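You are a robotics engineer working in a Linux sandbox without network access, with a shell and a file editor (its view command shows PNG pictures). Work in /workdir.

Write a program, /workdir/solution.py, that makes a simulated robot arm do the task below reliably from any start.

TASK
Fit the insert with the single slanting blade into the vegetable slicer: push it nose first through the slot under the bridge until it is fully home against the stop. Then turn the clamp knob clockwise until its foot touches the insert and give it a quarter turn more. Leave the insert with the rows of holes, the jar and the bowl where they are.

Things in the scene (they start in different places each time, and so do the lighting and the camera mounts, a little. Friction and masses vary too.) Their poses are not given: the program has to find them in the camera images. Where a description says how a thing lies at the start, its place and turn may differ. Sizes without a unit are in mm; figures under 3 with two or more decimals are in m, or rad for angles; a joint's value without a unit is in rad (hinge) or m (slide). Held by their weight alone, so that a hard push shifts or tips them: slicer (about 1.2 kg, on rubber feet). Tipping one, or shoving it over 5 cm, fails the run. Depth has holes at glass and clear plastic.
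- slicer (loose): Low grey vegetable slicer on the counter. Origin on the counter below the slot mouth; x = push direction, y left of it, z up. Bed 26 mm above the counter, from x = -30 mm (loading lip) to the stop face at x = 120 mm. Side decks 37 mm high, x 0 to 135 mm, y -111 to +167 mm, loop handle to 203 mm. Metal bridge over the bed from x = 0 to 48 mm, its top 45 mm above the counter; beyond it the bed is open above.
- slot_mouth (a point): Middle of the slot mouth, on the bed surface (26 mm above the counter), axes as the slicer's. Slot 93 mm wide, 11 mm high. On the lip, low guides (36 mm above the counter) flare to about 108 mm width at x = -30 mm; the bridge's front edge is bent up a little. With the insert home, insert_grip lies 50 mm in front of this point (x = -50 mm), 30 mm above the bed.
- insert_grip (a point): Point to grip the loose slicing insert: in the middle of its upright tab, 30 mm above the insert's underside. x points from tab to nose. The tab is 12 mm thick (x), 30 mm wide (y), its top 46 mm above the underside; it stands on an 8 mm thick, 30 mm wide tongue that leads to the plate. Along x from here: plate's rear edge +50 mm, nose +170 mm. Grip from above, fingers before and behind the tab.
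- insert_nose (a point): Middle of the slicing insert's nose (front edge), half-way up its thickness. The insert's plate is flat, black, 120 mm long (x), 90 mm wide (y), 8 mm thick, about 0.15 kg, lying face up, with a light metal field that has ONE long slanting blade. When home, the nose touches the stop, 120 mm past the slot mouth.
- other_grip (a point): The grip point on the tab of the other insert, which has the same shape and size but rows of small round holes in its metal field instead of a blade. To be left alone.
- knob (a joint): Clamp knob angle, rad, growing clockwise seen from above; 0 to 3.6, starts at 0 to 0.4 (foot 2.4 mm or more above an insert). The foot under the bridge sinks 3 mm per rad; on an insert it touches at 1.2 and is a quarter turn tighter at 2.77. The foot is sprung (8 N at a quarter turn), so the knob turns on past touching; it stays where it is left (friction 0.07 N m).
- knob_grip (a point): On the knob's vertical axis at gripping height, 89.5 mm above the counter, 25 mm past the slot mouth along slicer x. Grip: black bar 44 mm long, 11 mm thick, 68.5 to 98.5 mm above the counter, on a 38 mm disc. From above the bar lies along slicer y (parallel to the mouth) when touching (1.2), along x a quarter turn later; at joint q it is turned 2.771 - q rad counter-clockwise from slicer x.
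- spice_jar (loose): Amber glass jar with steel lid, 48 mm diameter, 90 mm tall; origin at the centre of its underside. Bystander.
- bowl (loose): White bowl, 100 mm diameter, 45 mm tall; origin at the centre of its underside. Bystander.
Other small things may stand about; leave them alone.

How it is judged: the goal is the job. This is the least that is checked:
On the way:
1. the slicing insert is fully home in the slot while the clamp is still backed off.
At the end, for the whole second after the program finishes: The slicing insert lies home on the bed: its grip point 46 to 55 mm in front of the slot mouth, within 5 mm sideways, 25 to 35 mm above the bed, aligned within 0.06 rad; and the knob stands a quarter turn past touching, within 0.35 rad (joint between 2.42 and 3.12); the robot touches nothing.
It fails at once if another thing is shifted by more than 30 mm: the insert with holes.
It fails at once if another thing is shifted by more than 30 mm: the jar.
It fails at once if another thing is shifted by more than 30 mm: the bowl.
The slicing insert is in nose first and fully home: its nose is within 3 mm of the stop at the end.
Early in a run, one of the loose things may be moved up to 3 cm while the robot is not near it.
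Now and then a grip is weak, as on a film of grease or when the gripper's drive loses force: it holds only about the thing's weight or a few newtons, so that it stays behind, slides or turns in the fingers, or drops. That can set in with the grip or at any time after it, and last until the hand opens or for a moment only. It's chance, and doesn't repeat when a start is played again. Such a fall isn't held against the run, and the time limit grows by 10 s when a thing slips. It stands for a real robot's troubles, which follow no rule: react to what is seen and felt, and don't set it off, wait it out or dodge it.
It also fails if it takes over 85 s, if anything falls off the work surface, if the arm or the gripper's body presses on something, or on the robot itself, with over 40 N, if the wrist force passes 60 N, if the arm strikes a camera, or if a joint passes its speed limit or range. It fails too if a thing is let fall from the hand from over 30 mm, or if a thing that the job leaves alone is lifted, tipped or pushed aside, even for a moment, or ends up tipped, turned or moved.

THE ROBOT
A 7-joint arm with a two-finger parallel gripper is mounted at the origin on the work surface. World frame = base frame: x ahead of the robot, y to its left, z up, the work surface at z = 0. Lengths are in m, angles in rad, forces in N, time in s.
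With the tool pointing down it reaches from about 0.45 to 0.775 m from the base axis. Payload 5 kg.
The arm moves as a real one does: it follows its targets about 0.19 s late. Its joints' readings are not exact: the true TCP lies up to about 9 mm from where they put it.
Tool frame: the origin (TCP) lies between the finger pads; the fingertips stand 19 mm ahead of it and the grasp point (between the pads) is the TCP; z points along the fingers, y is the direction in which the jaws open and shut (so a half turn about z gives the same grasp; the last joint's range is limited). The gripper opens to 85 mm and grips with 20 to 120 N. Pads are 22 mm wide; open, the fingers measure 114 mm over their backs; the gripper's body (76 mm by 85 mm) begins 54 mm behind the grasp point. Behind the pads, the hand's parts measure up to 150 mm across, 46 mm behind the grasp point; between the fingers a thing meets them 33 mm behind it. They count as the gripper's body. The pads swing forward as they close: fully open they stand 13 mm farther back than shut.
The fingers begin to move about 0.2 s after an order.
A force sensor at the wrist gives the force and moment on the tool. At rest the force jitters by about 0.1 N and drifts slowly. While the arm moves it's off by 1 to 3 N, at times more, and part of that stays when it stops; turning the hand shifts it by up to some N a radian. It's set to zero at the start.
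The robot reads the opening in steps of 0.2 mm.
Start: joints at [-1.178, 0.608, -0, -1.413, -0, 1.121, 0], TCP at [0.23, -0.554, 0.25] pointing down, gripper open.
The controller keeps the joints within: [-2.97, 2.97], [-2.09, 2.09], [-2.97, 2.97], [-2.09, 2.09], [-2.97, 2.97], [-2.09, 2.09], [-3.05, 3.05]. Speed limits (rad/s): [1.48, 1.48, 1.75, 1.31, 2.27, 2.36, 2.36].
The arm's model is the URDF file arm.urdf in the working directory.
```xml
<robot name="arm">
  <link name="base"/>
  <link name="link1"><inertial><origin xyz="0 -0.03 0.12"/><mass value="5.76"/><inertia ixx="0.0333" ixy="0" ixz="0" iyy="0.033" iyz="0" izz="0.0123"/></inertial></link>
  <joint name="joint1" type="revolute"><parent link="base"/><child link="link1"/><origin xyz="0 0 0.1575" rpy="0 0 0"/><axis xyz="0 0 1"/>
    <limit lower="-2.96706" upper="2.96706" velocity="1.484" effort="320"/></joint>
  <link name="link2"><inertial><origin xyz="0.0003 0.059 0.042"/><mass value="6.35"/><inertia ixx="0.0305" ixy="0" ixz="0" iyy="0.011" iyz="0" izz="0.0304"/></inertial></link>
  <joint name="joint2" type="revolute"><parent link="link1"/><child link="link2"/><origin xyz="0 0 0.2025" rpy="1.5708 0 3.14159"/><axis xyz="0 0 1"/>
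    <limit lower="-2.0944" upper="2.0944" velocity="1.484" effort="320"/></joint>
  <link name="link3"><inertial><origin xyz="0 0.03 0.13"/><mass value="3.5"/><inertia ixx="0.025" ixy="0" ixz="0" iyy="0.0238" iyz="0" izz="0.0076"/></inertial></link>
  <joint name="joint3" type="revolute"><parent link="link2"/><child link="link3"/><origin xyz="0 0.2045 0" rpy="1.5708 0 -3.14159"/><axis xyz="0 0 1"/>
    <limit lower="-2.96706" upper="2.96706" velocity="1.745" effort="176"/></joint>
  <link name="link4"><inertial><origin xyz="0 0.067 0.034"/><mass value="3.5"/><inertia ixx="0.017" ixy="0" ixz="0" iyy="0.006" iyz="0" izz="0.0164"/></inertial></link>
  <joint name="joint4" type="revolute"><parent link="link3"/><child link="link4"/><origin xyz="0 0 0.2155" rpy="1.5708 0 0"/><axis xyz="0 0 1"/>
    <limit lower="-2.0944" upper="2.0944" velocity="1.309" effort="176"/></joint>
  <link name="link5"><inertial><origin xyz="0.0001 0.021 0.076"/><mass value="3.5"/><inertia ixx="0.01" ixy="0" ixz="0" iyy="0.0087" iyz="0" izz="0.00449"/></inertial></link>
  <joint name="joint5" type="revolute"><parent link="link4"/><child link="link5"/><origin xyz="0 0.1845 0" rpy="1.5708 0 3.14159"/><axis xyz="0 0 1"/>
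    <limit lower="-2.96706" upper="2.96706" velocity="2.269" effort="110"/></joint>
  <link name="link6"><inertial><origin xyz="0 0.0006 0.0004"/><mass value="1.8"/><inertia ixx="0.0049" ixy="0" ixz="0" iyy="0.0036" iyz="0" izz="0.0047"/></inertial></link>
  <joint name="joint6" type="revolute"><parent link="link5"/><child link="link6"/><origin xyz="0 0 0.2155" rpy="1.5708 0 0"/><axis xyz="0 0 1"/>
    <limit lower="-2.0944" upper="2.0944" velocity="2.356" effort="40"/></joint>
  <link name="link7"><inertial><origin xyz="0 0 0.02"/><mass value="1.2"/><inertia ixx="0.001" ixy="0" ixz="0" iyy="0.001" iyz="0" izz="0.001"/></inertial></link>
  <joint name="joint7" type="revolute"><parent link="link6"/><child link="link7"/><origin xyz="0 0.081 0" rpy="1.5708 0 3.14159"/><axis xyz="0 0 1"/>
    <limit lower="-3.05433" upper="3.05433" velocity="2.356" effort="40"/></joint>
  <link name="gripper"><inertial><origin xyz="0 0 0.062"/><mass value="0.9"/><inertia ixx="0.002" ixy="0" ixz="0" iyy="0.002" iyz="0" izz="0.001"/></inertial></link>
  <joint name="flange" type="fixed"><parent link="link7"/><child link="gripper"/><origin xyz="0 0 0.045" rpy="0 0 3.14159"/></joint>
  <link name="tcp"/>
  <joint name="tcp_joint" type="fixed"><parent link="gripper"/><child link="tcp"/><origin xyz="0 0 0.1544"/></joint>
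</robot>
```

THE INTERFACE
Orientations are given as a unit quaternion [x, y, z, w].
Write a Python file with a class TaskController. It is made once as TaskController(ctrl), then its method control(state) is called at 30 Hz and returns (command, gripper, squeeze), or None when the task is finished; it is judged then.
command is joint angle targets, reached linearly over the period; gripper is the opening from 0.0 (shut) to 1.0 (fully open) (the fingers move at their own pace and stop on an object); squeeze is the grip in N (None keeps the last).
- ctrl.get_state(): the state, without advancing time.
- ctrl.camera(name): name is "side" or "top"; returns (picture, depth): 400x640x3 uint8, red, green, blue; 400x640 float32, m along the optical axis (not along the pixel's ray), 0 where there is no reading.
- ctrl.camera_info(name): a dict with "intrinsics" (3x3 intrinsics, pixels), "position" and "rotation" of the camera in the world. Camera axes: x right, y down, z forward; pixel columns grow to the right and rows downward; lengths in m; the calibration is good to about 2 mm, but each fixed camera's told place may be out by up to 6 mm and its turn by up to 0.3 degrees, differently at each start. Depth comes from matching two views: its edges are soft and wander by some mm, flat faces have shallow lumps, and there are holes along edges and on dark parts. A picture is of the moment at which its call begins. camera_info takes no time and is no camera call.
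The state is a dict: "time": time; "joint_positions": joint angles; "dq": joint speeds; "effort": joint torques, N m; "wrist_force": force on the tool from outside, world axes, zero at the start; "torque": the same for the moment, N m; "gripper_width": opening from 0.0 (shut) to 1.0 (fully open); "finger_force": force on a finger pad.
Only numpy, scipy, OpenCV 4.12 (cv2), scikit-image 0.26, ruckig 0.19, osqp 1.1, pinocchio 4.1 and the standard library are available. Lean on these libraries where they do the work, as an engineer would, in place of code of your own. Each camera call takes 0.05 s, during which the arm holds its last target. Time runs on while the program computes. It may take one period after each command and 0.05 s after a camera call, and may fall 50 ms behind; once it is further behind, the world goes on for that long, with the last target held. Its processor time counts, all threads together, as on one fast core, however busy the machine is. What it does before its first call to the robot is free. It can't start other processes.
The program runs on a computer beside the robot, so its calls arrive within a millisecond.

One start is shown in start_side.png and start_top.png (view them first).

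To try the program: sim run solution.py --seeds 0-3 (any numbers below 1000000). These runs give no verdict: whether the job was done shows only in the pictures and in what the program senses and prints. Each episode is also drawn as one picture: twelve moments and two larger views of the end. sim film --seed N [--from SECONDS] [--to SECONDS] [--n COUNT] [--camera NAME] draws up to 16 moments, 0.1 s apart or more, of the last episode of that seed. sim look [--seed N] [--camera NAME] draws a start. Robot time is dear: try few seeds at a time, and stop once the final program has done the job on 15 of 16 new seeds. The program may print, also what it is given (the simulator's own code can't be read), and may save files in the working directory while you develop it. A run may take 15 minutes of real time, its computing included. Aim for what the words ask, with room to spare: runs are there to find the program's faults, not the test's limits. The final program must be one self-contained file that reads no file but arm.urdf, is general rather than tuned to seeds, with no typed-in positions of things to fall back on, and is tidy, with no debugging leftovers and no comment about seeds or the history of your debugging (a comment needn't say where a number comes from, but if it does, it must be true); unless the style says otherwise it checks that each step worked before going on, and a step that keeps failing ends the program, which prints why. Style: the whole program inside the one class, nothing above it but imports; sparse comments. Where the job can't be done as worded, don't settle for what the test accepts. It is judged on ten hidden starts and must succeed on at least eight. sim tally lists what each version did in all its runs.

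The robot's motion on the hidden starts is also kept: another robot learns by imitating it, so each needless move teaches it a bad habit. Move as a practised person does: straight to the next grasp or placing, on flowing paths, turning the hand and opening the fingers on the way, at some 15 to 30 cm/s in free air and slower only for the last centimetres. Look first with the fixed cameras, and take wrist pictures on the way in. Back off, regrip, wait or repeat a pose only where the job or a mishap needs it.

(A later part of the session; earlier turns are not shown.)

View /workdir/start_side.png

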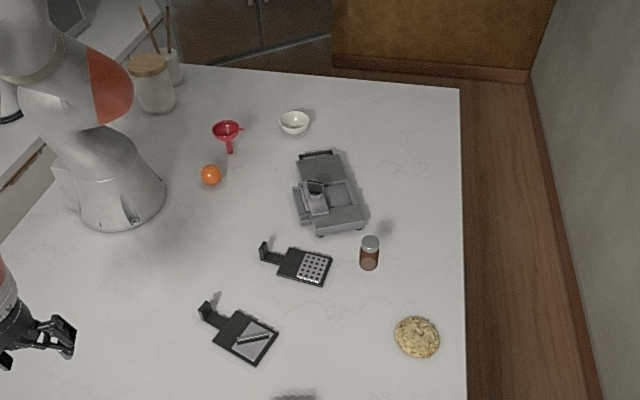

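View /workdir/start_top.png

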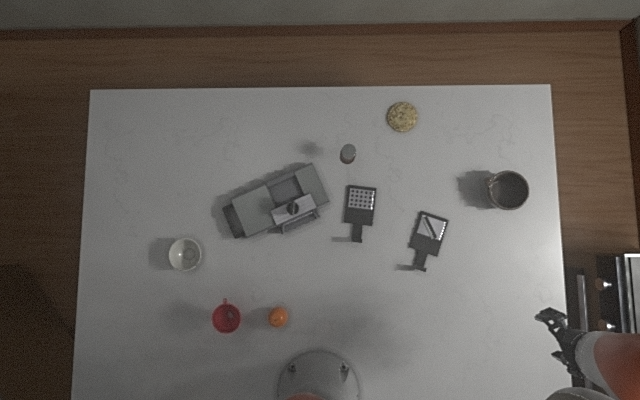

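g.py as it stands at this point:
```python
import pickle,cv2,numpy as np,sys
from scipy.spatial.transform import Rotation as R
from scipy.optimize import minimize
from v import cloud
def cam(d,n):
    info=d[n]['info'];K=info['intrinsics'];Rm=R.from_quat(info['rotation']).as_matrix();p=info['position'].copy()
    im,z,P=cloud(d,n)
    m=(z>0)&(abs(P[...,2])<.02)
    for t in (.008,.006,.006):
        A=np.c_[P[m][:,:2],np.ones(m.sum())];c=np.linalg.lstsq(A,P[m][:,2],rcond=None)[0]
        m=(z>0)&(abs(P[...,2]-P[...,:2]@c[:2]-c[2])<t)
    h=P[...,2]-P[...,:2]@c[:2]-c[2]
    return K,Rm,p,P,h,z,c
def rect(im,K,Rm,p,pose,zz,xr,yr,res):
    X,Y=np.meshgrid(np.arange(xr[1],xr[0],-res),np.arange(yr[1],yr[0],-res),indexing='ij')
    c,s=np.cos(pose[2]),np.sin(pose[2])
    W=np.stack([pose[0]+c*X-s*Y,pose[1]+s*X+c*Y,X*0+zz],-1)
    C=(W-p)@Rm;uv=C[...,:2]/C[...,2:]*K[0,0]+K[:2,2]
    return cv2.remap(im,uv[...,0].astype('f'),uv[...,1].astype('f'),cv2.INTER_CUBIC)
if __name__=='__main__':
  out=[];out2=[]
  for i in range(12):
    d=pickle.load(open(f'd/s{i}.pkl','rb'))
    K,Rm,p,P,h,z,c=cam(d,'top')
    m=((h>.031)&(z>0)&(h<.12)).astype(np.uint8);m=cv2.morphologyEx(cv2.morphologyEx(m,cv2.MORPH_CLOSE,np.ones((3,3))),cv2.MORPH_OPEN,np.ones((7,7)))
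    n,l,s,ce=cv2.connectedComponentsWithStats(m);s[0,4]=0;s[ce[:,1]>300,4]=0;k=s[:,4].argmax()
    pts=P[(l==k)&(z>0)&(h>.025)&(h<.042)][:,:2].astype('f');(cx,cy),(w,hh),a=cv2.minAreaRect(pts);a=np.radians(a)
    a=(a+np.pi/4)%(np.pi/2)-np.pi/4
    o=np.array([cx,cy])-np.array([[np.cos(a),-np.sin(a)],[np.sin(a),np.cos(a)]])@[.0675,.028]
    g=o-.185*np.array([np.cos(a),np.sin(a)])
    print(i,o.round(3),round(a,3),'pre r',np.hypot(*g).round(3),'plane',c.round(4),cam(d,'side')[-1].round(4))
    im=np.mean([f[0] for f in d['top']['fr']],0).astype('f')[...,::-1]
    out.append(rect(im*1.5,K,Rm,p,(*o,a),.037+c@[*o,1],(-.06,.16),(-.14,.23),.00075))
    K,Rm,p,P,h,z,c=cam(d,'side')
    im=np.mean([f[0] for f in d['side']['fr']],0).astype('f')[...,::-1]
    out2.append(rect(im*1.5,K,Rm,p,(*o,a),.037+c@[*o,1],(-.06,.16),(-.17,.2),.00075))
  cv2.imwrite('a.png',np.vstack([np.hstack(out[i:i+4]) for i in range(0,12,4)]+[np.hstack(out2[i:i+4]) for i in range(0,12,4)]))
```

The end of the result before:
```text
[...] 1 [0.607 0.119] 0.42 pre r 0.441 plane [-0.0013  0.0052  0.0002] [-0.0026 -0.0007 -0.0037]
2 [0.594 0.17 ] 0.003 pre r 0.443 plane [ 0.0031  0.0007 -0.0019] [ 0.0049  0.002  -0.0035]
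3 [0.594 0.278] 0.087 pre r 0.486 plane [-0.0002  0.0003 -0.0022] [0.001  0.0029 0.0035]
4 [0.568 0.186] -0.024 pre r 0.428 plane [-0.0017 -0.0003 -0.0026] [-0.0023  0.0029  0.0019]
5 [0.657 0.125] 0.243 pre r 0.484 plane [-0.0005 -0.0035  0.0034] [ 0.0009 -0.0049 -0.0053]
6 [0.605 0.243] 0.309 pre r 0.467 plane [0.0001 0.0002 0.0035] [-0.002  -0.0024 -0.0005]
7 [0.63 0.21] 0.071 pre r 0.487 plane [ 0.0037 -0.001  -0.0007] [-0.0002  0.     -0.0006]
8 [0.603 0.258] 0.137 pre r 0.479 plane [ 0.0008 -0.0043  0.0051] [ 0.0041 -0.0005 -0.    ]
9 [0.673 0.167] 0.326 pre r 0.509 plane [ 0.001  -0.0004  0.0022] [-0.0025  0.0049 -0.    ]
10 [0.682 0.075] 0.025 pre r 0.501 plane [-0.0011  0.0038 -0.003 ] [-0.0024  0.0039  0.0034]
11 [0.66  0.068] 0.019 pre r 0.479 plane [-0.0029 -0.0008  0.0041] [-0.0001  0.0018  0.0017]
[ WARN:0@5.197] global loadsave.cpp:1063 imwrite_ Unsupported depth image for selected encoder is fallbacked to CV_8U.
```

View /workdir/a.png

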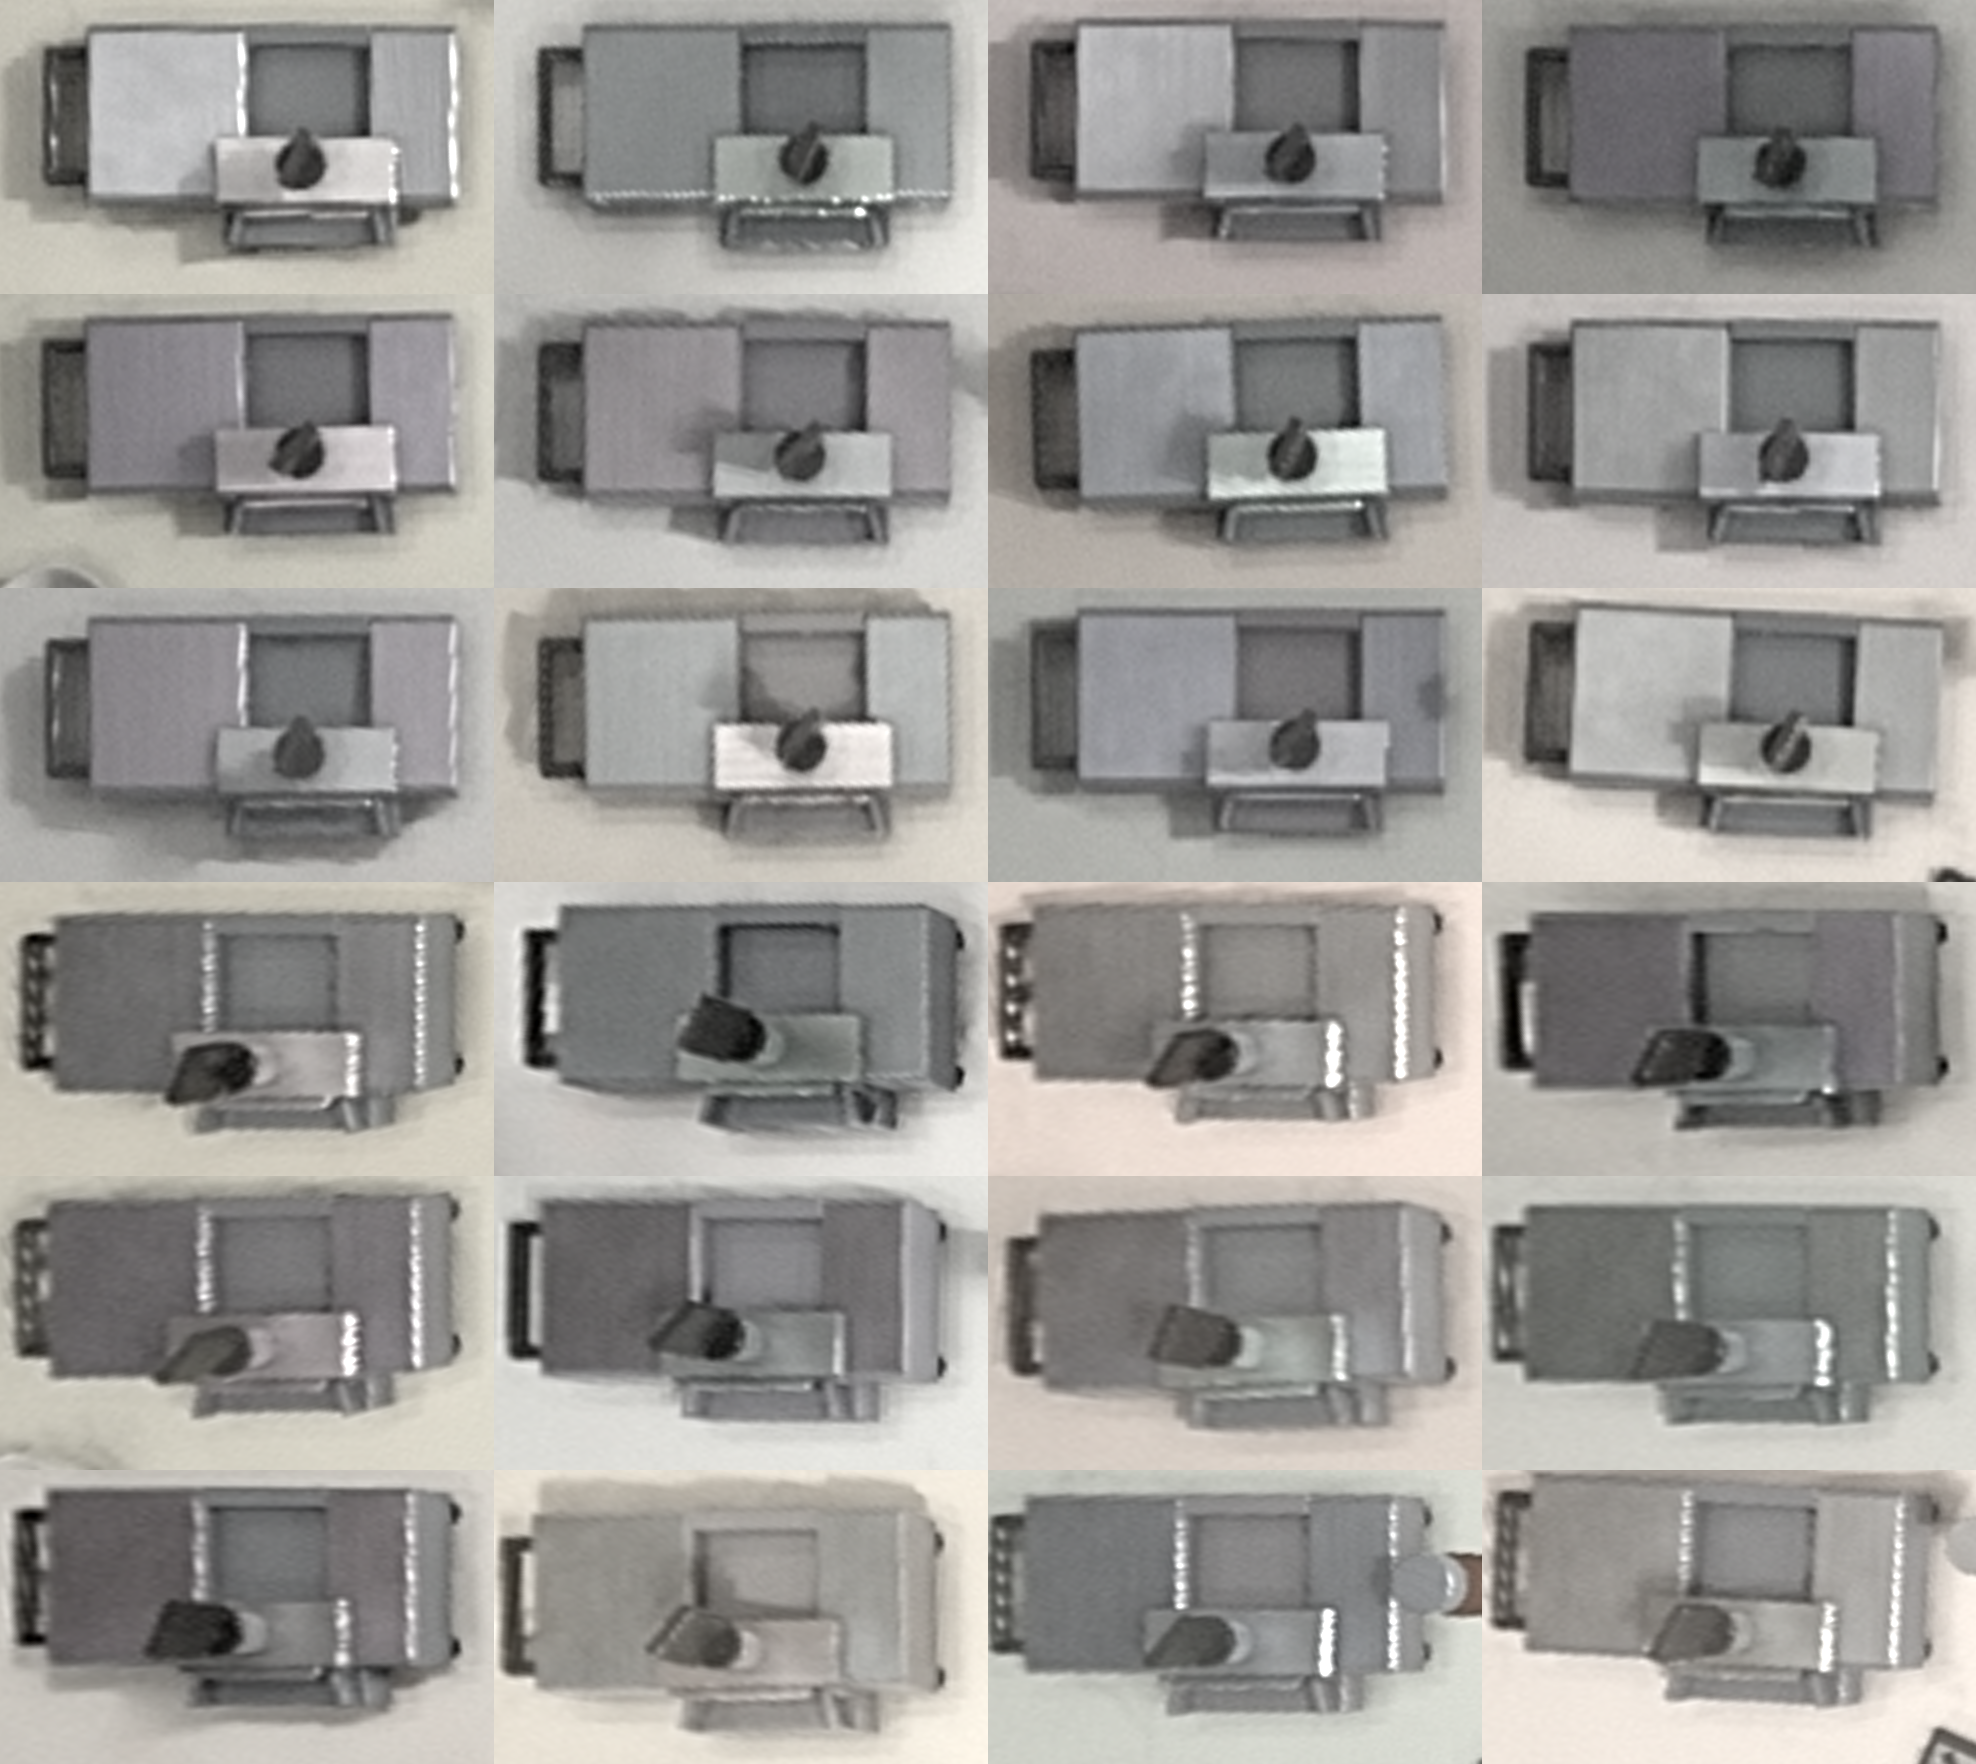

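```bash
cd /workdir; cat > per.py <<'E'
import cv2, numpy as np
from types import SimpleNamespace
from scipy.spatial.transform import Rotation
class P:
    # Walls: x0, y0, x1, y1, bottom, top (mm); the darker side lies on the left of the line.
    INSERT_WALLS = np.array([
        [170, -42, 170, 42, 0, 8], [167, 45, 53, 45, 0, 8], [53, -45, 167, -45, 0, 8],
        [50, 42, 50, 20, 0, 8], [50, -20, 50, -42, 0, 8],
        [45, 15, 14, 15, 0, 8], [14, -15, 45, -15, 0, 8]]) / 1000
    SLICER_WALLS = np.array([
        [135, -105, 135, 160, 8, 37], [130, 167, 5, 167, 8, 37], [5, -111, 130, -111, 8, 37],
        [0, 160, 0, 72, 8, 37], [0, -72, 0, -105, 8, 37],
        [120, -40, 120, 40, 37, 37], [115, 46.5, 58, 46.5, 37, 37], [58, -46.5, 115, -46.5, 37, 37],
        [48, 42, 48, 22, 45, 45], [48, -22, 48, -42, 45, 45]]) / 1000
    def __init__(self, ctrl):
        self.ctrl=ctrl
        self.cams={}
        for n in ('top','side'):
            info=ctrl.camera_info(n)
            K=np.asarray(info['intrinsics']); v,u=np.mgrid[:400,:640]
            rays=np.dstack([(u-K[0,2])/K[0,0],(v-K[1,2])/K[1,1],np.ones(u.shape)]).astype(np.float32)
            self.cams[n]=SimpleNamespace(K=K,rays=rays,R=Rotation.from_quat(info['rotation']).as_matrix(),p=np.array(info['position'],float))
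    @staticmethod
    def _frame(x,y,z,yaw):
        T=np.eye(4);c,s=np.cos(yaw),np.sin(yaw);T[:2,:2]=[[c,-s],[s,c]];T[:3,3]=x,y,z;return T
    @staticmethod
    def _yaw(T): return np.arctan2(T[1,0],T[0,0])
    @staticmethod
    def _apply(T,pts): return np.asarray(pts)@T[:3,:3].T+T[:3,3]
    def _shoot(self,name):
        rgb,depth=self.ctrl.camera(name)
        grey=cv2.cvtColor(rgb,cv2.COLOR_RGB2GRAY).astype(np.float32)
        return SimpleNamespace(cam=self.cams[name],grey=grey,depth=depth,rgb=rgb)
    @staticmethod
    def _project(cam,pts):
        c=(pts-cam.p)@cam.R
        return c[...,:2]/c[...,2:]*np.diag(cam.K)[:2]+cam.K[:2,2],c[...,2]
    @staticmethod
    def _sample(img,uv,mode=cv2.INTER_LINEAR):
        uv=np.asarray(uv,np.float32)
        return cv2.remap(img,uv.reshape(-1,uv.shape[-2],2),None,mode).reshape(uv.shape[:-1])
    @staticmethod
    def _cloud(view,step=1):
        d=view.depth[::step,::step]
        return (view.cam.rays[::step,::step][d>0]*d[d>0,None])@view.cam.R.T+view.cam.p
    def _level(self,view):
        pts=self._cloud(view,3);cam=view.cam
        A=np.c_[pts[:,:2],np.ones(len(pts))];c=np.zeros(3)
        for band in (.02,.008,.006):
            on=abs(pts[:,2]-A@c)<band
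            c=np.linalg.lstsq(A[on],pts[on,2],rcond=None)[0]
        cam.R=Rotation.from_rotvec([-c[1],c[0],0]).as_matrix()@cam.R
        cam.p[2]-=c@[*cam.p[:2],1]
    def _grid(self,T,xs,ys,z):
        X,Y=np.meshgrid(xs,ys,indexing='ij')
        return self._apply(T,np.dstack([X,Y,np.full(X.shape,z)]))
    def _rectify(self,view,T,xs,ys,z):
        return self._sample(view.grey,self._project(view.cam,self._grid(T,xs,ys,z))[0])
    def _fit(self,views,walls,T,sigma,reach=(3,2,1.5,1.5)):
        """Edge fit"""
        n=np.maximum(2,np.hypot(*(walls[:,2:4]-walls[:,:2]).T)/.004).astype(int)
        w=np.repeat(walls,n,0);t=np.concatenate([np.linspace(0,1,k) for k in n])[:,None]
        xy=w[:,:2]*(1-t)+w[:,2:4]*t
        along=np.c_[w[:,2:4]-w[:,:2],0*t];along/=np.linalg.norm(along,axis=1,keepdims=True)
        out=np.cross(along,[0,0,1])
        total=np.zeros(6);prior=np.diag(1/np.square(sigma))
        for r in reach:
            H,g=prior.copy(),-prior@total
            good=seen=0
            steps=np.arange(-r-.5,r+.51,.25)
            self.res=[]
            for view in views:
                cam=view.cam
                eye=(cam.p-T[:3,3])@T[:3,:3]
                facing=((eye[:2]-xy)*out[:,:2]).sum(1)>0
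                local=np.c_[xy,np.where(facing,w[:,4],w[:,5])]
                pts=self._apply(T,local)
                uv,z=self._project(cam,pts)
                tan=self._project(cam,self._apply(T,local+.001*along))[0]-uv
                tan/=np.linalg.norm(tan,axis=1,keepdims=True)
                nor=np.c_[-tan[:,1],tan[:,0]]
                line=uv[:,None]+nor[:,None]*steps[:,None]
                prof=sum(self._sample(view.grey,line+k*tan[:,None]) for k in (-1,0,1))/3
                grad=prof[:,4:]-prof[:,:-4]
                peak=grad.max(1)
                top=np.maximum(grad-.6*peak[:,None],0)+1e-9
                best=steps[2:-2][grad.argmax(1)]
                top*=abs(steps[2:-2]-best[:,None])<1.1
                e=top@steps[2:-2]/top.sum(1)
                d=self._sample(view.depth,line[:,[0,len(steps)//2,-1]],cv2.INTER_NEAREST)
                free=~((d>0)&(d<z[:,None]-.035)).any(1)&(d>0).any(1)
                ok=free&(peak>6)
                c=(pts-cam.p)@cam.R
                dn=np.c_[nor,-(nor*c[:,:2]).sum(1)/z]*(cam.K[0,0]/z)[:,None]@cam.R.T@T[:3,:3]
                J=np.c_[dn,np.cross(local,dn)]
                wt=ok*np.minimum(peak/20,1)/(1+(e/(.3*r))**2)/.5**2
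                H+=J.T@(wt[:,None]*J);g+=J.T@(wt*e)
                good+=(ok&(abs(e)<.8)).sum();seen+=free.sum()
                self.res.append(np.array([np.median(a[np.isfinite(a)]) if np.isfinite(a).any() else np.nan for a in np.split(np.where(ok,e,np.nan),np.cumsum(n)[:-1])]))
            step=np.linalg.solve(H,g);total+=step
            D=np.eye(4);D[:3,:3]=Rotation.from_rotvec(step[3:]).as_matrix();D[:3,3]=step[:3]
            T=T@D
        return T,good/max(seen,.4*len(xy))
    FLAT=np.array([.02,.02,1e-5,1e-5,1e-5,.2])
    def _match(self,img,draw,half,res,angles):
        ax=np.arange(-half,half+res/2,res);X,Y=np.meshgrid(ax,ax,indexing='ij')
        best=np.full(np.array(img.shape)-len(ax)+1,-1.,np.float32);ang=np.zeros(best.shape)
        for a in angles:
            t=draw(np.cos(a)*X+np.sin(a)*Y,np.cos(a)*Y-np.sin(a)*X).astype(np.float32)
            s=cv2.matchTemplate(img,cv2.GaussianBlur(t,(0,0),.7),cv2.TM_CCOEFF_NORMED)
            ang[s>best]=a;best=np.maximum(best,s)
        return best,ang
    @staticmethod
    def _draw_insert(x,y):
        x=x+.085
        plate=(abs(x-.11)<.06)&(abs(y)<.045)
        tongue=(abs(x-.022)<.028)&(abs(y)<.015)
        field=(abs(x-.131)<.031)&(abs(y)<.038)
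        return 1.-(plate|tongue)+.7*field
    @staticmethod
    def _draw_slicer(x,y):
        x,y=x+.055,y+.04
        h=.037*((abs(x-.0675)<.0675)&(abs(y-.028)<.139))
        h[(abs(x-.045)<.075)&(abs(y)<.05)]=.026
        h[(abs(x-.024)<.024)&(abs(y)<.066)]=.045
        h[np.hypot(x-.025,y)<.019]=.07
        return h
    def _find_inserts(self,view):
        res,half=.005,.11
        xs,ys=np.arange(.2,.95,res),np.arange(-.65,.6,res)
        img=self._rectify(view,np.eye(4),xs,ys,.008)
        img=np.minimum(img/cv2.medianBlur(img.astype(np.uint8),51).clip(1),1)
        score,ang=self._match(img,self._draw_insert,half,res,np.arange(0,2*np.pi,np.pi/24))
        out=[]
        for _ in range(3):
            i,j=np.unravel_index(score.argmax(),score.shape)
            T=self._frame(xs[i]+half,ys[j]+half,0,ang[i,j])@self._frame(-.085,0,0,0)
            s=score[i,j];cv2.circle(score,(j,i),14,-1,-1)
            T,qual=self._fit([view],self.INSERT_WALLS,T,self.FLAT,(4,3,2,1.5,1.5))
            out.append((T,s,qual))
        return out
    def _find_slicer(self,view):
        res,half=.006,.18
        lo=np.array([.15,-.6]);shape=(150,225)
        pts=self._cloud(view);ij=np.rint((pts[:,:2]-lo)/res).astype(int)
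        ok=((ij>=0)&(ij<shape)).all(1)&(abs(pts[:,2]-.05)<.07)
        k=np.ravel_multi_index(ij[ok].T,shape);n=shape[0]*shape[1]
        img=(np.bincount(k,pts[ok,2].clip(0,.07),n)/np.bincount(k,None,n).clip(1)).reshape(shape).astype(np.float32)
        score,ang=self._match(img+np.random.rand(*shape).astype('f')*.002,self._draw_slicer,half,res,np.arange(0,2*np.pi,np.pi/36))
        i,j=np.unravel_index(score.argmax(),score.shape)
        T=self._frame(*(lo+np.array([i,j])*res+half),0,ang[i,j])@self._frame(-.055,-.04,0,0)
        T,qual=self._fit([view],self.SLICER_WALLS,T,self.FLAT,(4,3,2,1.5,1.5))
        return T,score[i,j],qual
E
cat > t1.py <<'E'
import pickle,time,cv2,numpy as np
from per import P
cv2.setNumThreads(1)
np.set_printoptions(precision=2,suppress=True,linewidth=200)
class C:
    def __init__(s,i): s.d=pickle.load(open(f'd/s{i}.pkl','rb'));s.k=0
    def camera_info(s,n): return s.d[n]['info']
    def camera(s,n): return s.d[n]['fr'][s.k]
if __name__=='__main__':
  tiles=[];RS=[];RI=[];sl=[]
  for i in range(12):
    p=P(C(i));top,side=p._shoot('top'),p._shoot('side');p._level(top);p._level(side)
    t=time.time();S,s,q=p._find_slicer(top);rs=p.res[0];t1=time.time();ins=p._find_inserts(top);t2=time.time()
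    f=lambda T:np.array([T[0,3]*1e3,T[1,3]*1e3,p._yaw(T)*1e3])
    S2,q2=p._fit([side],p.SLICER_WALLS,S,p.FLAT,(4,3,2,1.5,1.5));RS.append([rs,p.res[0]])
    print(i,'S',f(S),'%.2f %.2f %.2f'%(s,q,q2),f(S2)-f(S),'t %.3f %.3f'%(t1-t,t2-t1))
    for T,s,q in ins:
        T,q=p._fit([top],p.INSERT_WALLS,T,p.FLAT);r=p.res[0]
        T2,q2=p._fit([side],p.INSERT_WALLS,T,p.FLAT,(4,3,2,1.5,1.5))
        print('   I',f(T),'%.2f %.2f %.2f'%(s,q,q2),f(T2)-f(T))
        if s>.55:
            RI.append([r,p.res[0]])
            tiles.append(p._rectify(top,T,np.arange(.19,-.02,-.0005),np.arange(.06,-.06,-.0005),.008))
    sl.append(p._rectify(top,S,np.arange(.16,-.05,-.0005),np.arange(.22,-.14,-.0005),.037))
  print(np.nanmean(RS,0),np.nanstd(RS,0),np.nanmean(RI,0),np.nanstd(RI,0),sep='\n')
  tiles=tiles[:24]+[tiles[0]*0]*(24-len(tiles))
  m=np.mean(sl,0);m=np.pad(m,((0,0),(0,1920-m.shape[1])))
  cv2.imwrite('a.png',(np.vstack([np.hstack(tiles[i:i+8]) for i in (0,8,16)]+[m])*1.4).clip(0,255).astype('uint8'))
E
python t1.py
```

View /workdir/a.png

```text
0 S [594.53 159.77 -45.32] 0.95 0.61 0.84 [-2.61 -9.56  0.15] t 0.199 0.121
   I [ 487.44  -60.99 -391.03] 0.90 0.97 0.68 [-2.4  -4.96  6.54]
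   I [ 391.96 -269.51  153.2 ] 0.89 0.93 0.70 [-1.34 -6.82 12.82]
   I [ 885.   -300.53 2497.98] 0.69 0.22 0.10 [ -2.1   -2.7  -19.34]
1 S [618.02 112.84 428.28] 0.96 0.79 0.85 [ 6.08 -2.67  0.18] t 0.160 0.074
   I [ 503.03 -292.09  122.82] 0.93 1.00 0.80 [ 4.9  -3.04  1.61]
   I [ 474.79  -98.31 -117.24] 0.93 0.99 0.99 [ 5.06 -2.4   1.24]
   I [  901.73  -224.56 -2508.77] 0.70 0.21 0.17 [ 5.79 -2.29  7.83]
2 S [601.68 170.91  -8.35] 0.95 0.76 0.79 [-2.27 -3.43  3.54] t 0.161 0.084
   I [ 491.78  -71.82 -168.13] 0.93 0.94 0.97 [-2.39  0.75  7.85]
   I [ 466.74 -231.95 -443.87] 0.86 0.93 0.76 [-2.35  2.34  6.85]
   I [ 885.29 -306.43 2374.35] 0.67 0.17 0.13 [-0.07  5.66 88.18]
3 S [601.12 278.24  87.1 ] 0.95 0.77 0.80 [-3.96 -6.53  6.16] t 0.161 0.084
   I [ 460.12 -104.32 -482.25] 0.91 1.00 0.89 [-2.73 -4.55 10.46]
   I [ 424.63 -341.04   23.22] 0.91 1.00 0.82 [-0.18 -4.92 12.07]
   I [ 874.12 -317.33 2174.59] 0.64 0.19 0.13 [-4.23  1.4   0.29]
4 S [580.6  186.14 -12.35] 0.94 0.66 0.77 [-1.3  -6.7  -1.17] t 0.168 0.099
   I [ 490.73 -199.87 -136.34] 0.76 0.91 0.93 [ 1.59 -5.84 10.22]
   I [ 425.8  -107.17  209.13] 0.72 0.91 1.00 [ 1.41 -7.07 12.67]
   I [  863.87  -183.68 -1855.99] 0.72 0.20 0.19 [-0.49 -5.32  8.98]
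5 S [664.84 129.52 233.43] 0.96 0.62 0.78 [0.43 0.56 9.55] t 0.172 0.106
   I [ 488.32 -243.57 -403.22] 0.76 0.94 0.75 [-0.7   4.77 -3.42]
   I [ 453.39  357.51 1604.03] 0.75 0.35 0.28 [ -12.59   -2.82 -116.83]
   I [ 462.58 -158.88  131.43] 0.74 0.92 0.98 [ 0.03  3.33 -0.53]
6 S [612.78 240.88 342.94] 0.96 0.65 0.83 [ 0.02 -3.24  5.58] t 0.175 0.109
   I [ 467.76 -155.16  -67.58] 0.89 0.99 0.98 [-0.26 -2.07  8.63]
   I [ 439.45 -329.03  -31.63] 0.87 0.88 0.89 [ 0.25 -2.1   4.97]
   I [  856.47  -186.7  -1742.36] 0.71 0.20 0.17 [  3.85  -1.46 -40.17]
7 S [631.19 212.6   64.94] 0.95 0.68 0.79 [ 2.61 -0.75  2.39] t 0.173 0.108
   I [ 483.27 -269.01  405.13] 0.91 0.93 0.99 [2.51 0.84 6.95]
   I [431.61 -65.95  37.86] 0.90 0.90 1.00 [1.72 1.69 4.56]
   I [  820.21  -182.31 -1376.61] 0.72 0.17 0.12 [-4.16 -1.83 77.35]
8 S [607.14 261.49 143.43] 0.93 0.69 0.82 [ 4.14 -3.3  -5.4 ] t 0.183 0.097
   I [ 483.65 -322.48  130.61] 0.90 0.97 0.76 [ 1.34 -1.13 -1.32]
   I [ 482.92  -80.85 -178.1 ] 0.90 0.95 0.64 [ 2.1  -0.4  -1.36]
   I [  792.22  -188.84 -1032.59] 0.72 0.24 0.20 [ 3.35 -3.64 -3.24]
9 S [680.68 166.32 342.51] 0.96 0.46 0.62 [  8.54   4.86 -18.41] t 0.166 0.115
   I [ 483.79 -265.   -509.31] 0.94 0.91 0.64 [-6.41 -5.73 17.87]
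   I [ 553.98 -142.5   537.3 ] 0.93 0.98 1.00 [-7.53 -4.5   7.24]
   I [  376.28  -190.84 -2274.86] 0.75 0.01 0.00 [-0.12 -0.14  0.  ]
10 S [693.38  68.72  23.47] 0.96 0.73 0.85 [-2.4   7.88  1.22] t 0.180 0.116
   I [ 465.25 -147.34  114.7 ] 0.87 0.95 1.00 [-1.8   7.8   7.09]
   I [ 417.26 -298.9    95.9 ] 0.87 0.91 1.00 [-1.4   7.7   4.53]
   I [  814.32  -193.44 -1229.37] 0.68 0.18 0.15 [-3.97  0.5  55.97]
11 S [670.69  70.63 -34.46] 0.95 0.80 0.76 [ 4.4  -2.59  0.5 ] t 0.162 0.091
   I [ 449.49  -21.17 -414.04] 0.94 0.94 0.94 [ 1.96 -3.08  9.9 ]
   I [ 488.16 -357.12  180.98] 0.92 0.95 1.00 [ 4.33 -4.09  4.84]
   I [ 440.15  333.34 1462.9 ] 0.67 0.35 0.33 [  -9.69   13.77 -115.1 ]
[[ 0.11  0.34 -0.24  0.51  0.17  0.14  0.09  0.52  0.05  0.01]
 [ 0.01 -0.22 -0.03 -0.15  0.11  0.01 -0.03 -0.11 -0.05  0.11]]
[[0.34 0.32 0.84 0.67 0.61 0.17 0.5  0.34 0.2  0.14]
 [0.26 0.2  0.34 0.4  0.49 0.31 0.1  0.3  0.46 0.19]]
[[-0.06  0.16  0.04 -0.11 -0.19  0.2   0.01]
 [-0.11 -0.33 -0.36 -0.56 -0.51 -0.25 -0.18]]
[[0.07 0.38 0.21 0.29 0.24 0.57 0.43]
 [0.04 0.59 0.27 0.47 0.45 0.53 0.38]]
```

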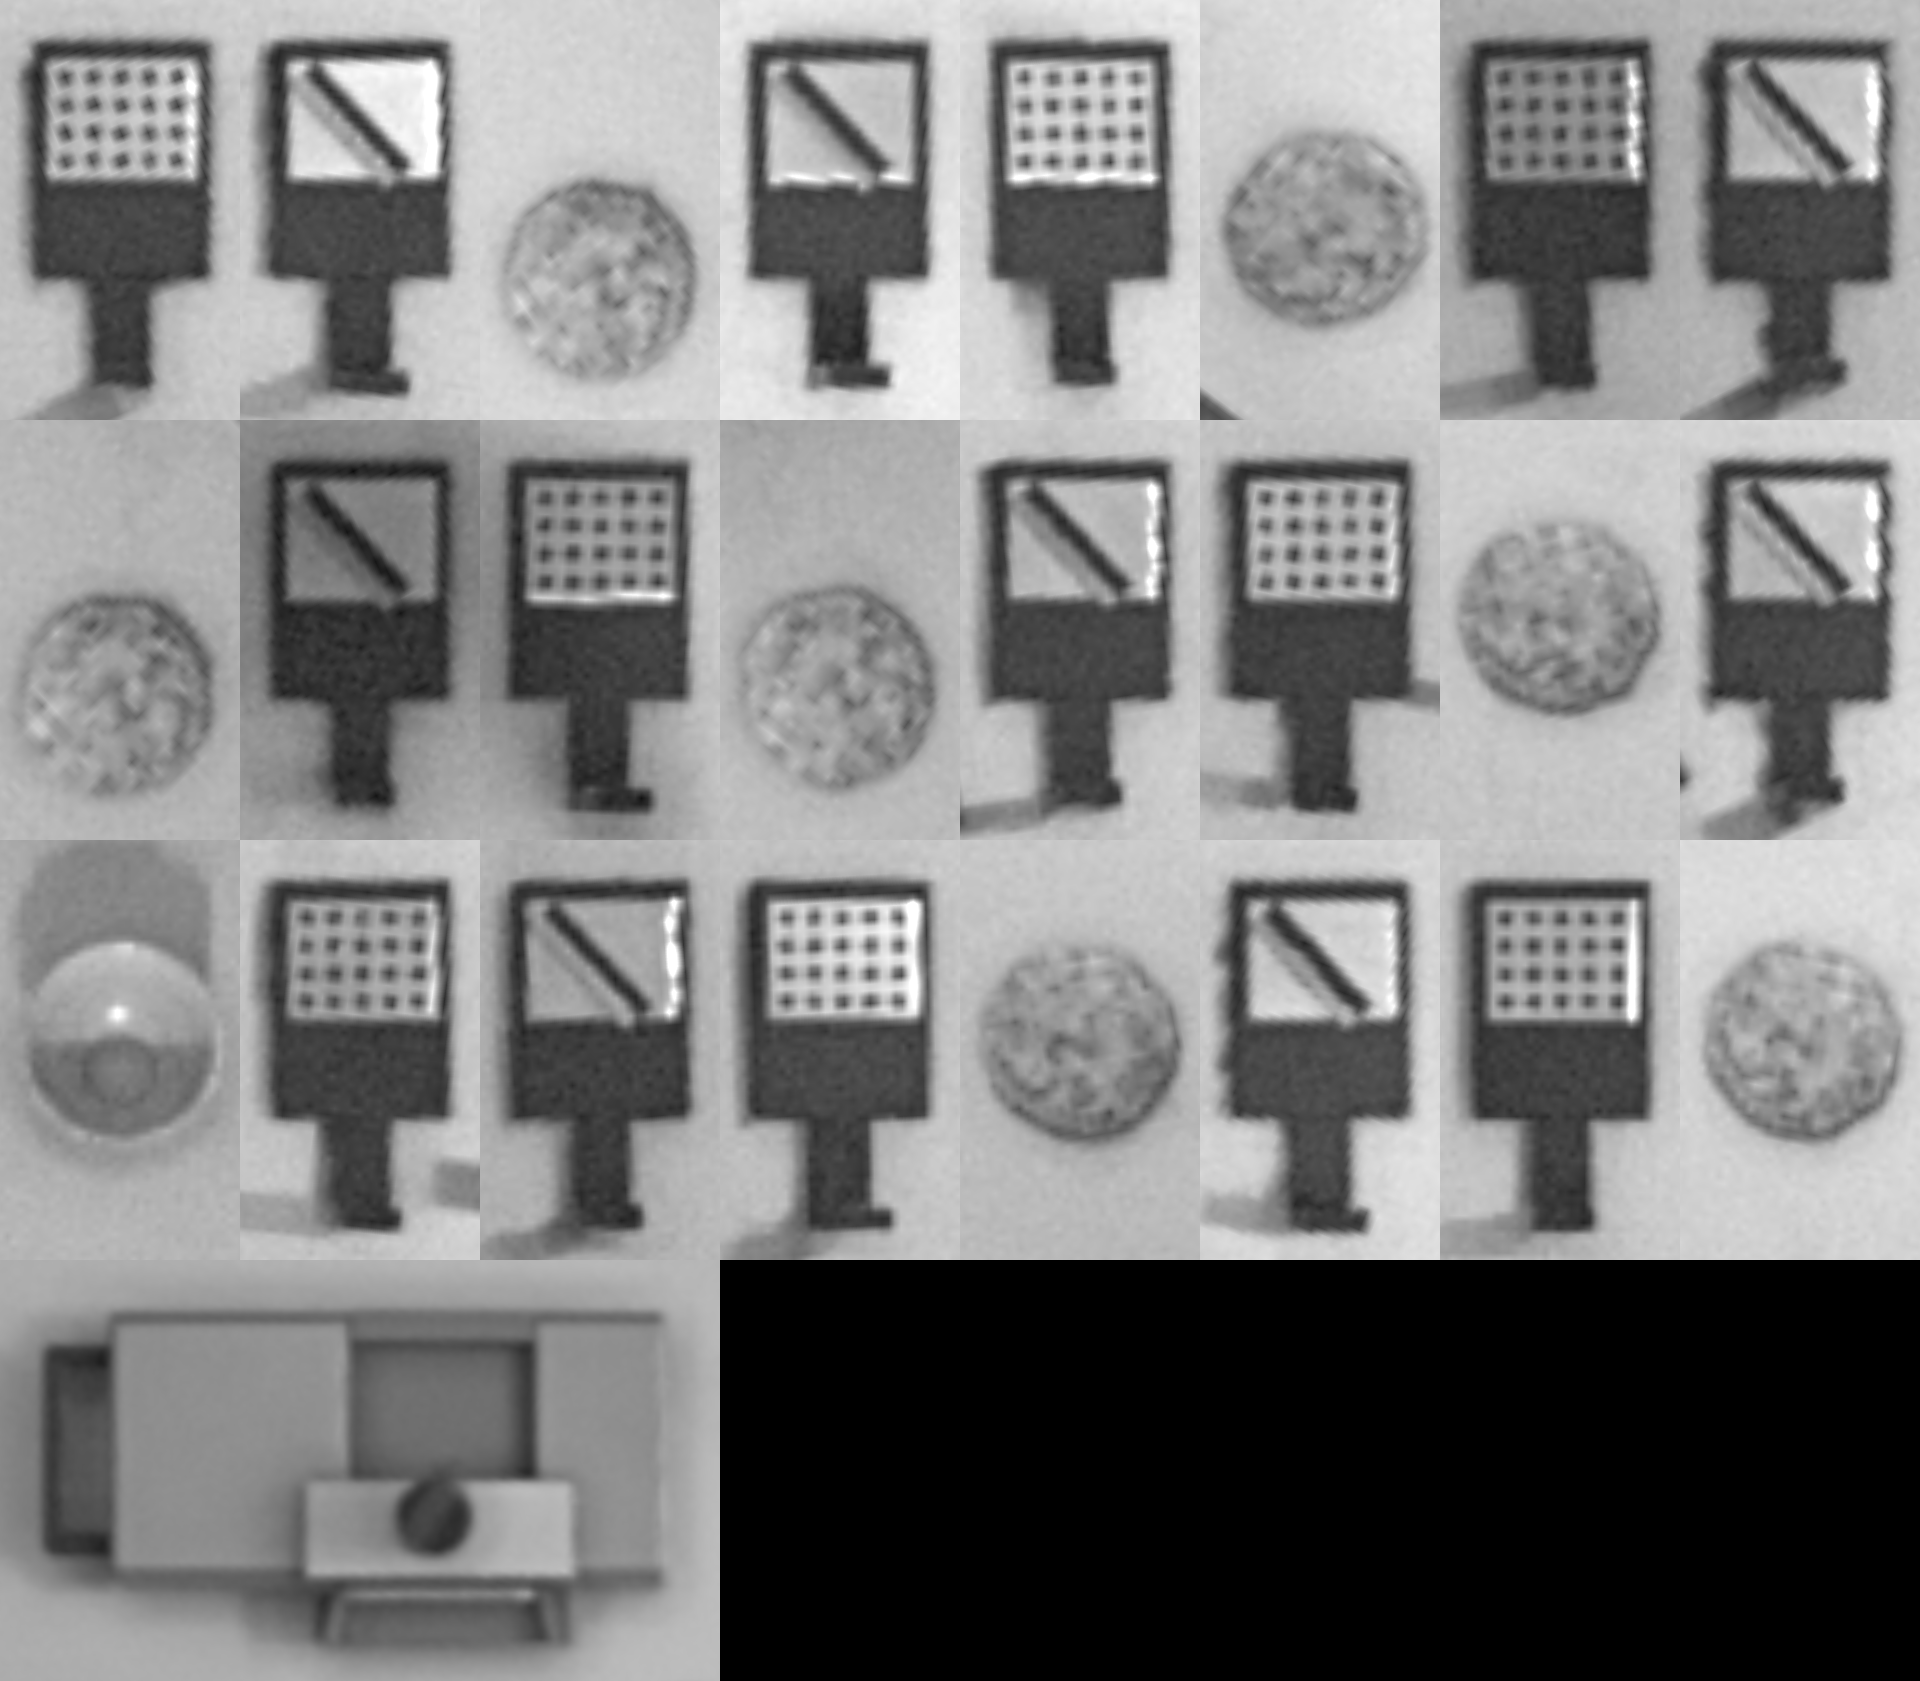

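```bash
cd /workdir; cat > t2.py <<'E'
from t1 import *
import warnings;warnings.simplefilter('ignore')
SW=np.array([
 [135,-105,135,160,37,37],[0,160,0,72,8,37],[0,-72,0,-105,8,37],
 [120,-40,120,40,37,37],[115,46.5,58,46.5,37,37],[58,-46.5,115,-46.5,37,37],
 [48,42,48,22,45,45],[48,-22,48,-42,45,45],[115,203,20,203,20,28],[5,-111,130,-111,8,37]])/1000
CS=np.array([[0,72,0,160,37,37],[0,-105,0,-72,37,37],[5,67,44,67,45,45],[44,-67,5,-67,45,45],[0,-45,0,45,45,45],[-30,50,-30,-50,26,26],[-30,50,-30,-50,8,26],[20,167,115,167,37,37],[130,167,5,167,37,37]])/1000
IW=np.array([[170,-42,170,42,0,8],[95,45,53,45,0,8],[53,-45,95,-45,0,8],[50,42,50,20,0,8],[50,-20,50,-42,0,8],[45,15,14,15,0,8],[14,-15,45,-15,0,8],[167,45,100,45,0,8],[100,-45,167,-45,0,8]])/1000
CI=np.array([[99,-8,99,34,8,8],[161,34,161,-34,8,8],[104,37,157,37,8,8],[157,-37,104,-37,8,8],[113,-22,155,20,8,8],[149,22,109,-18,8,8]])/1000
RS=[];RI=[];D=[]
for i in range(12):
    p=P(C(i));vs=p._shoot('top'),p._shoot('side');[p._level(v) for v in vs]
    S,s,q=p._find_slicer(vs[0]);ins=[a for a in p._find_inserts(vs[0]) if a[2]>.6]
    def go(T,W,Cc):
        r=[];Ts=[]
        for v in vs:
            T,q=p._fit([v],W,T,p.FLAT,(4,3,2,1.5,1.5));p._fit([v],np.r_[W,Cc],T,np.full(6,1e-6),(1.5,));r.append(p.res[0]);Ts.append(T)
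        return r,Ts
    r,Ts=go(S,SW,CS);RS.append(r);dd=[p._yaw(Ts[1])-p._yaw(Ts[0])];pp=[[t[:2,3] for t in Ts]]
    for T,_,_ in ins:
        r,Ts=go(T,IW,CI);RI.append(r);dd.append(p._yaw(Ts[1])-p._yaw(Ts[0]));pp.append([p._apply(t,[.1,0,0])[:2] for t in Ts])
    pp=np.array(pp);pp=pp[...,0]+1j*pp[...,1];pp-=pp.mean(0);a=np.angle((pp[:,1]*pp[:,0].conj()).sum())
    print(i,(np.array(dd)-a)*1e3,'%.1f'%(a*1e3),(pp[:,1]-pp[:,0]*np.exp(1j*a))*1e3)
for R in RS,RI:
  print(np.nanmedian(R,0),np.nanstd(R,0),np.isfinite(R).mean(0),sep='\n');print()
E
python t2.py
```

```text
0 [ 3.6   7.42 14.23] -1.1 [ 0.11-1.35j -0.45+1.3j   0.34+0.05j]
1 [2.87 4.47 4.09] -2.9 [ 0.07+0.14j  0.12-0.33j -0.19+0.19j]
2 [4.85 8.04 7.38] -0.4 [-0.19-2.47j -0.04+0.53j  0.23+1.94j]
3 [-0.13  5.07  6.71] 5.4 [ 0.01-1.46j -0.51+0.71j  0.5 +0.75j]
4 [-1.91  3.23  6.04] 6.3 [ 0.  -0.21j -0.11+0.41j  0.11-0.19j]
5 [13.38  1.09  3.06] -3.5 [-0.42-1.39j  0.04+1.39j  0.38+0.j  ]
6 [3.58 7.46 3.9 ] 1.1 [ 0.02-0.35j -0.15+0.38j  0.13-0.03j]
7 [1.62 6.68 4.12] -0.1 [ 0.23+0.65j  0.15-0.65j -0.38+0.j  ]
8 [-1.41  3.13  3.37] -4.7 [ 0.02-0.74j  0.13+0.02j -0.15+0.72j]
9 [ 8.82 42.11 31.62] -24.4 [ 4.24+7.41j  1.75-4.71j -5.99-2.7j ]
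10 [-2.49  3.87  0.63] 3.2 [ 0.07+0.12j -0.01+0.05j -0.06-0.16j]
11 [-0.78  8.92  3.64] 1.1 [ 0.96+0.68j -1.27+0.4j   0.31-1.09j]
[[-0.03  0.9   0.19  0.18  0.46  0.1  -0.   -0.   -0.16 -0.14  1.42  1.34  0.02  0.72  0.22  0.72  0.26  0.91  0.84]
 [-0.04 -0.19  0.13  0.03 -0.1  -0.02  0.19  0.23  0.08 -0.09  0.99  0.91 -0.28 -0.48  0.06 -0.   -0.14 -1.16 -0.27]]
[[0.28 0.68 0.6  0.16 0.29 0.14 0.21 0.14 0.13 0.84 0.06 0.36 0.21 0.33 0.11 0.64 0.68 0.13 0.27]
 [0.18 0.4  0.42 0.32 0.12 0.34 0.74 0.19 0.17 0.38 0.46 0.89 0.23 0.3  0.47 0.36 0.28 0.23 0.17]]
[[1.   1.   1.   1.   1.   1.   1.   1.   1.   1.   1.   1.   1.   1.   1.   1.   1.   1.   1.  ]
 [1.   0.92 0.83 1.   1.   1.   0.5  0.92 1.   1.   0.17 0.92 0.75 1.   1.   1.   1.   1.   1.  ]]

[[-0.07 -0.05 -0.08 -0.17 -0.24  0.15  0.05 -0.02  0.03  0.41  0.23  0.16 -0.57  0.04  0.8 ]
 [-0.1  -0.65 -0.38 -0.71 -0.65 -0.41 -0.26 -0.65 -0.32  0.57  0.02  0.14 -0.72  0.03  1.03]]
[[0.04 0.19 0.09 0.32 0.22 0.51 0.12 0.28 0.14 0.26 0.12 0.14 0.27 0.28 0.68]
 [0.03 0.17 0.1  0.28 0.31 0.2  0.09 0.23 0.11 0.22 0.24 0.15 0.18 0.66 0.84]]
[[1. 1. 1. 1. 1. 1. 1. 1. 1. 1. 1. 1. 1. 1. 1.]
 [1. 1. 1. 1. 1. 1. 1. 1. 1. 1. 1. 1. 1. 1. 1.]]
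```

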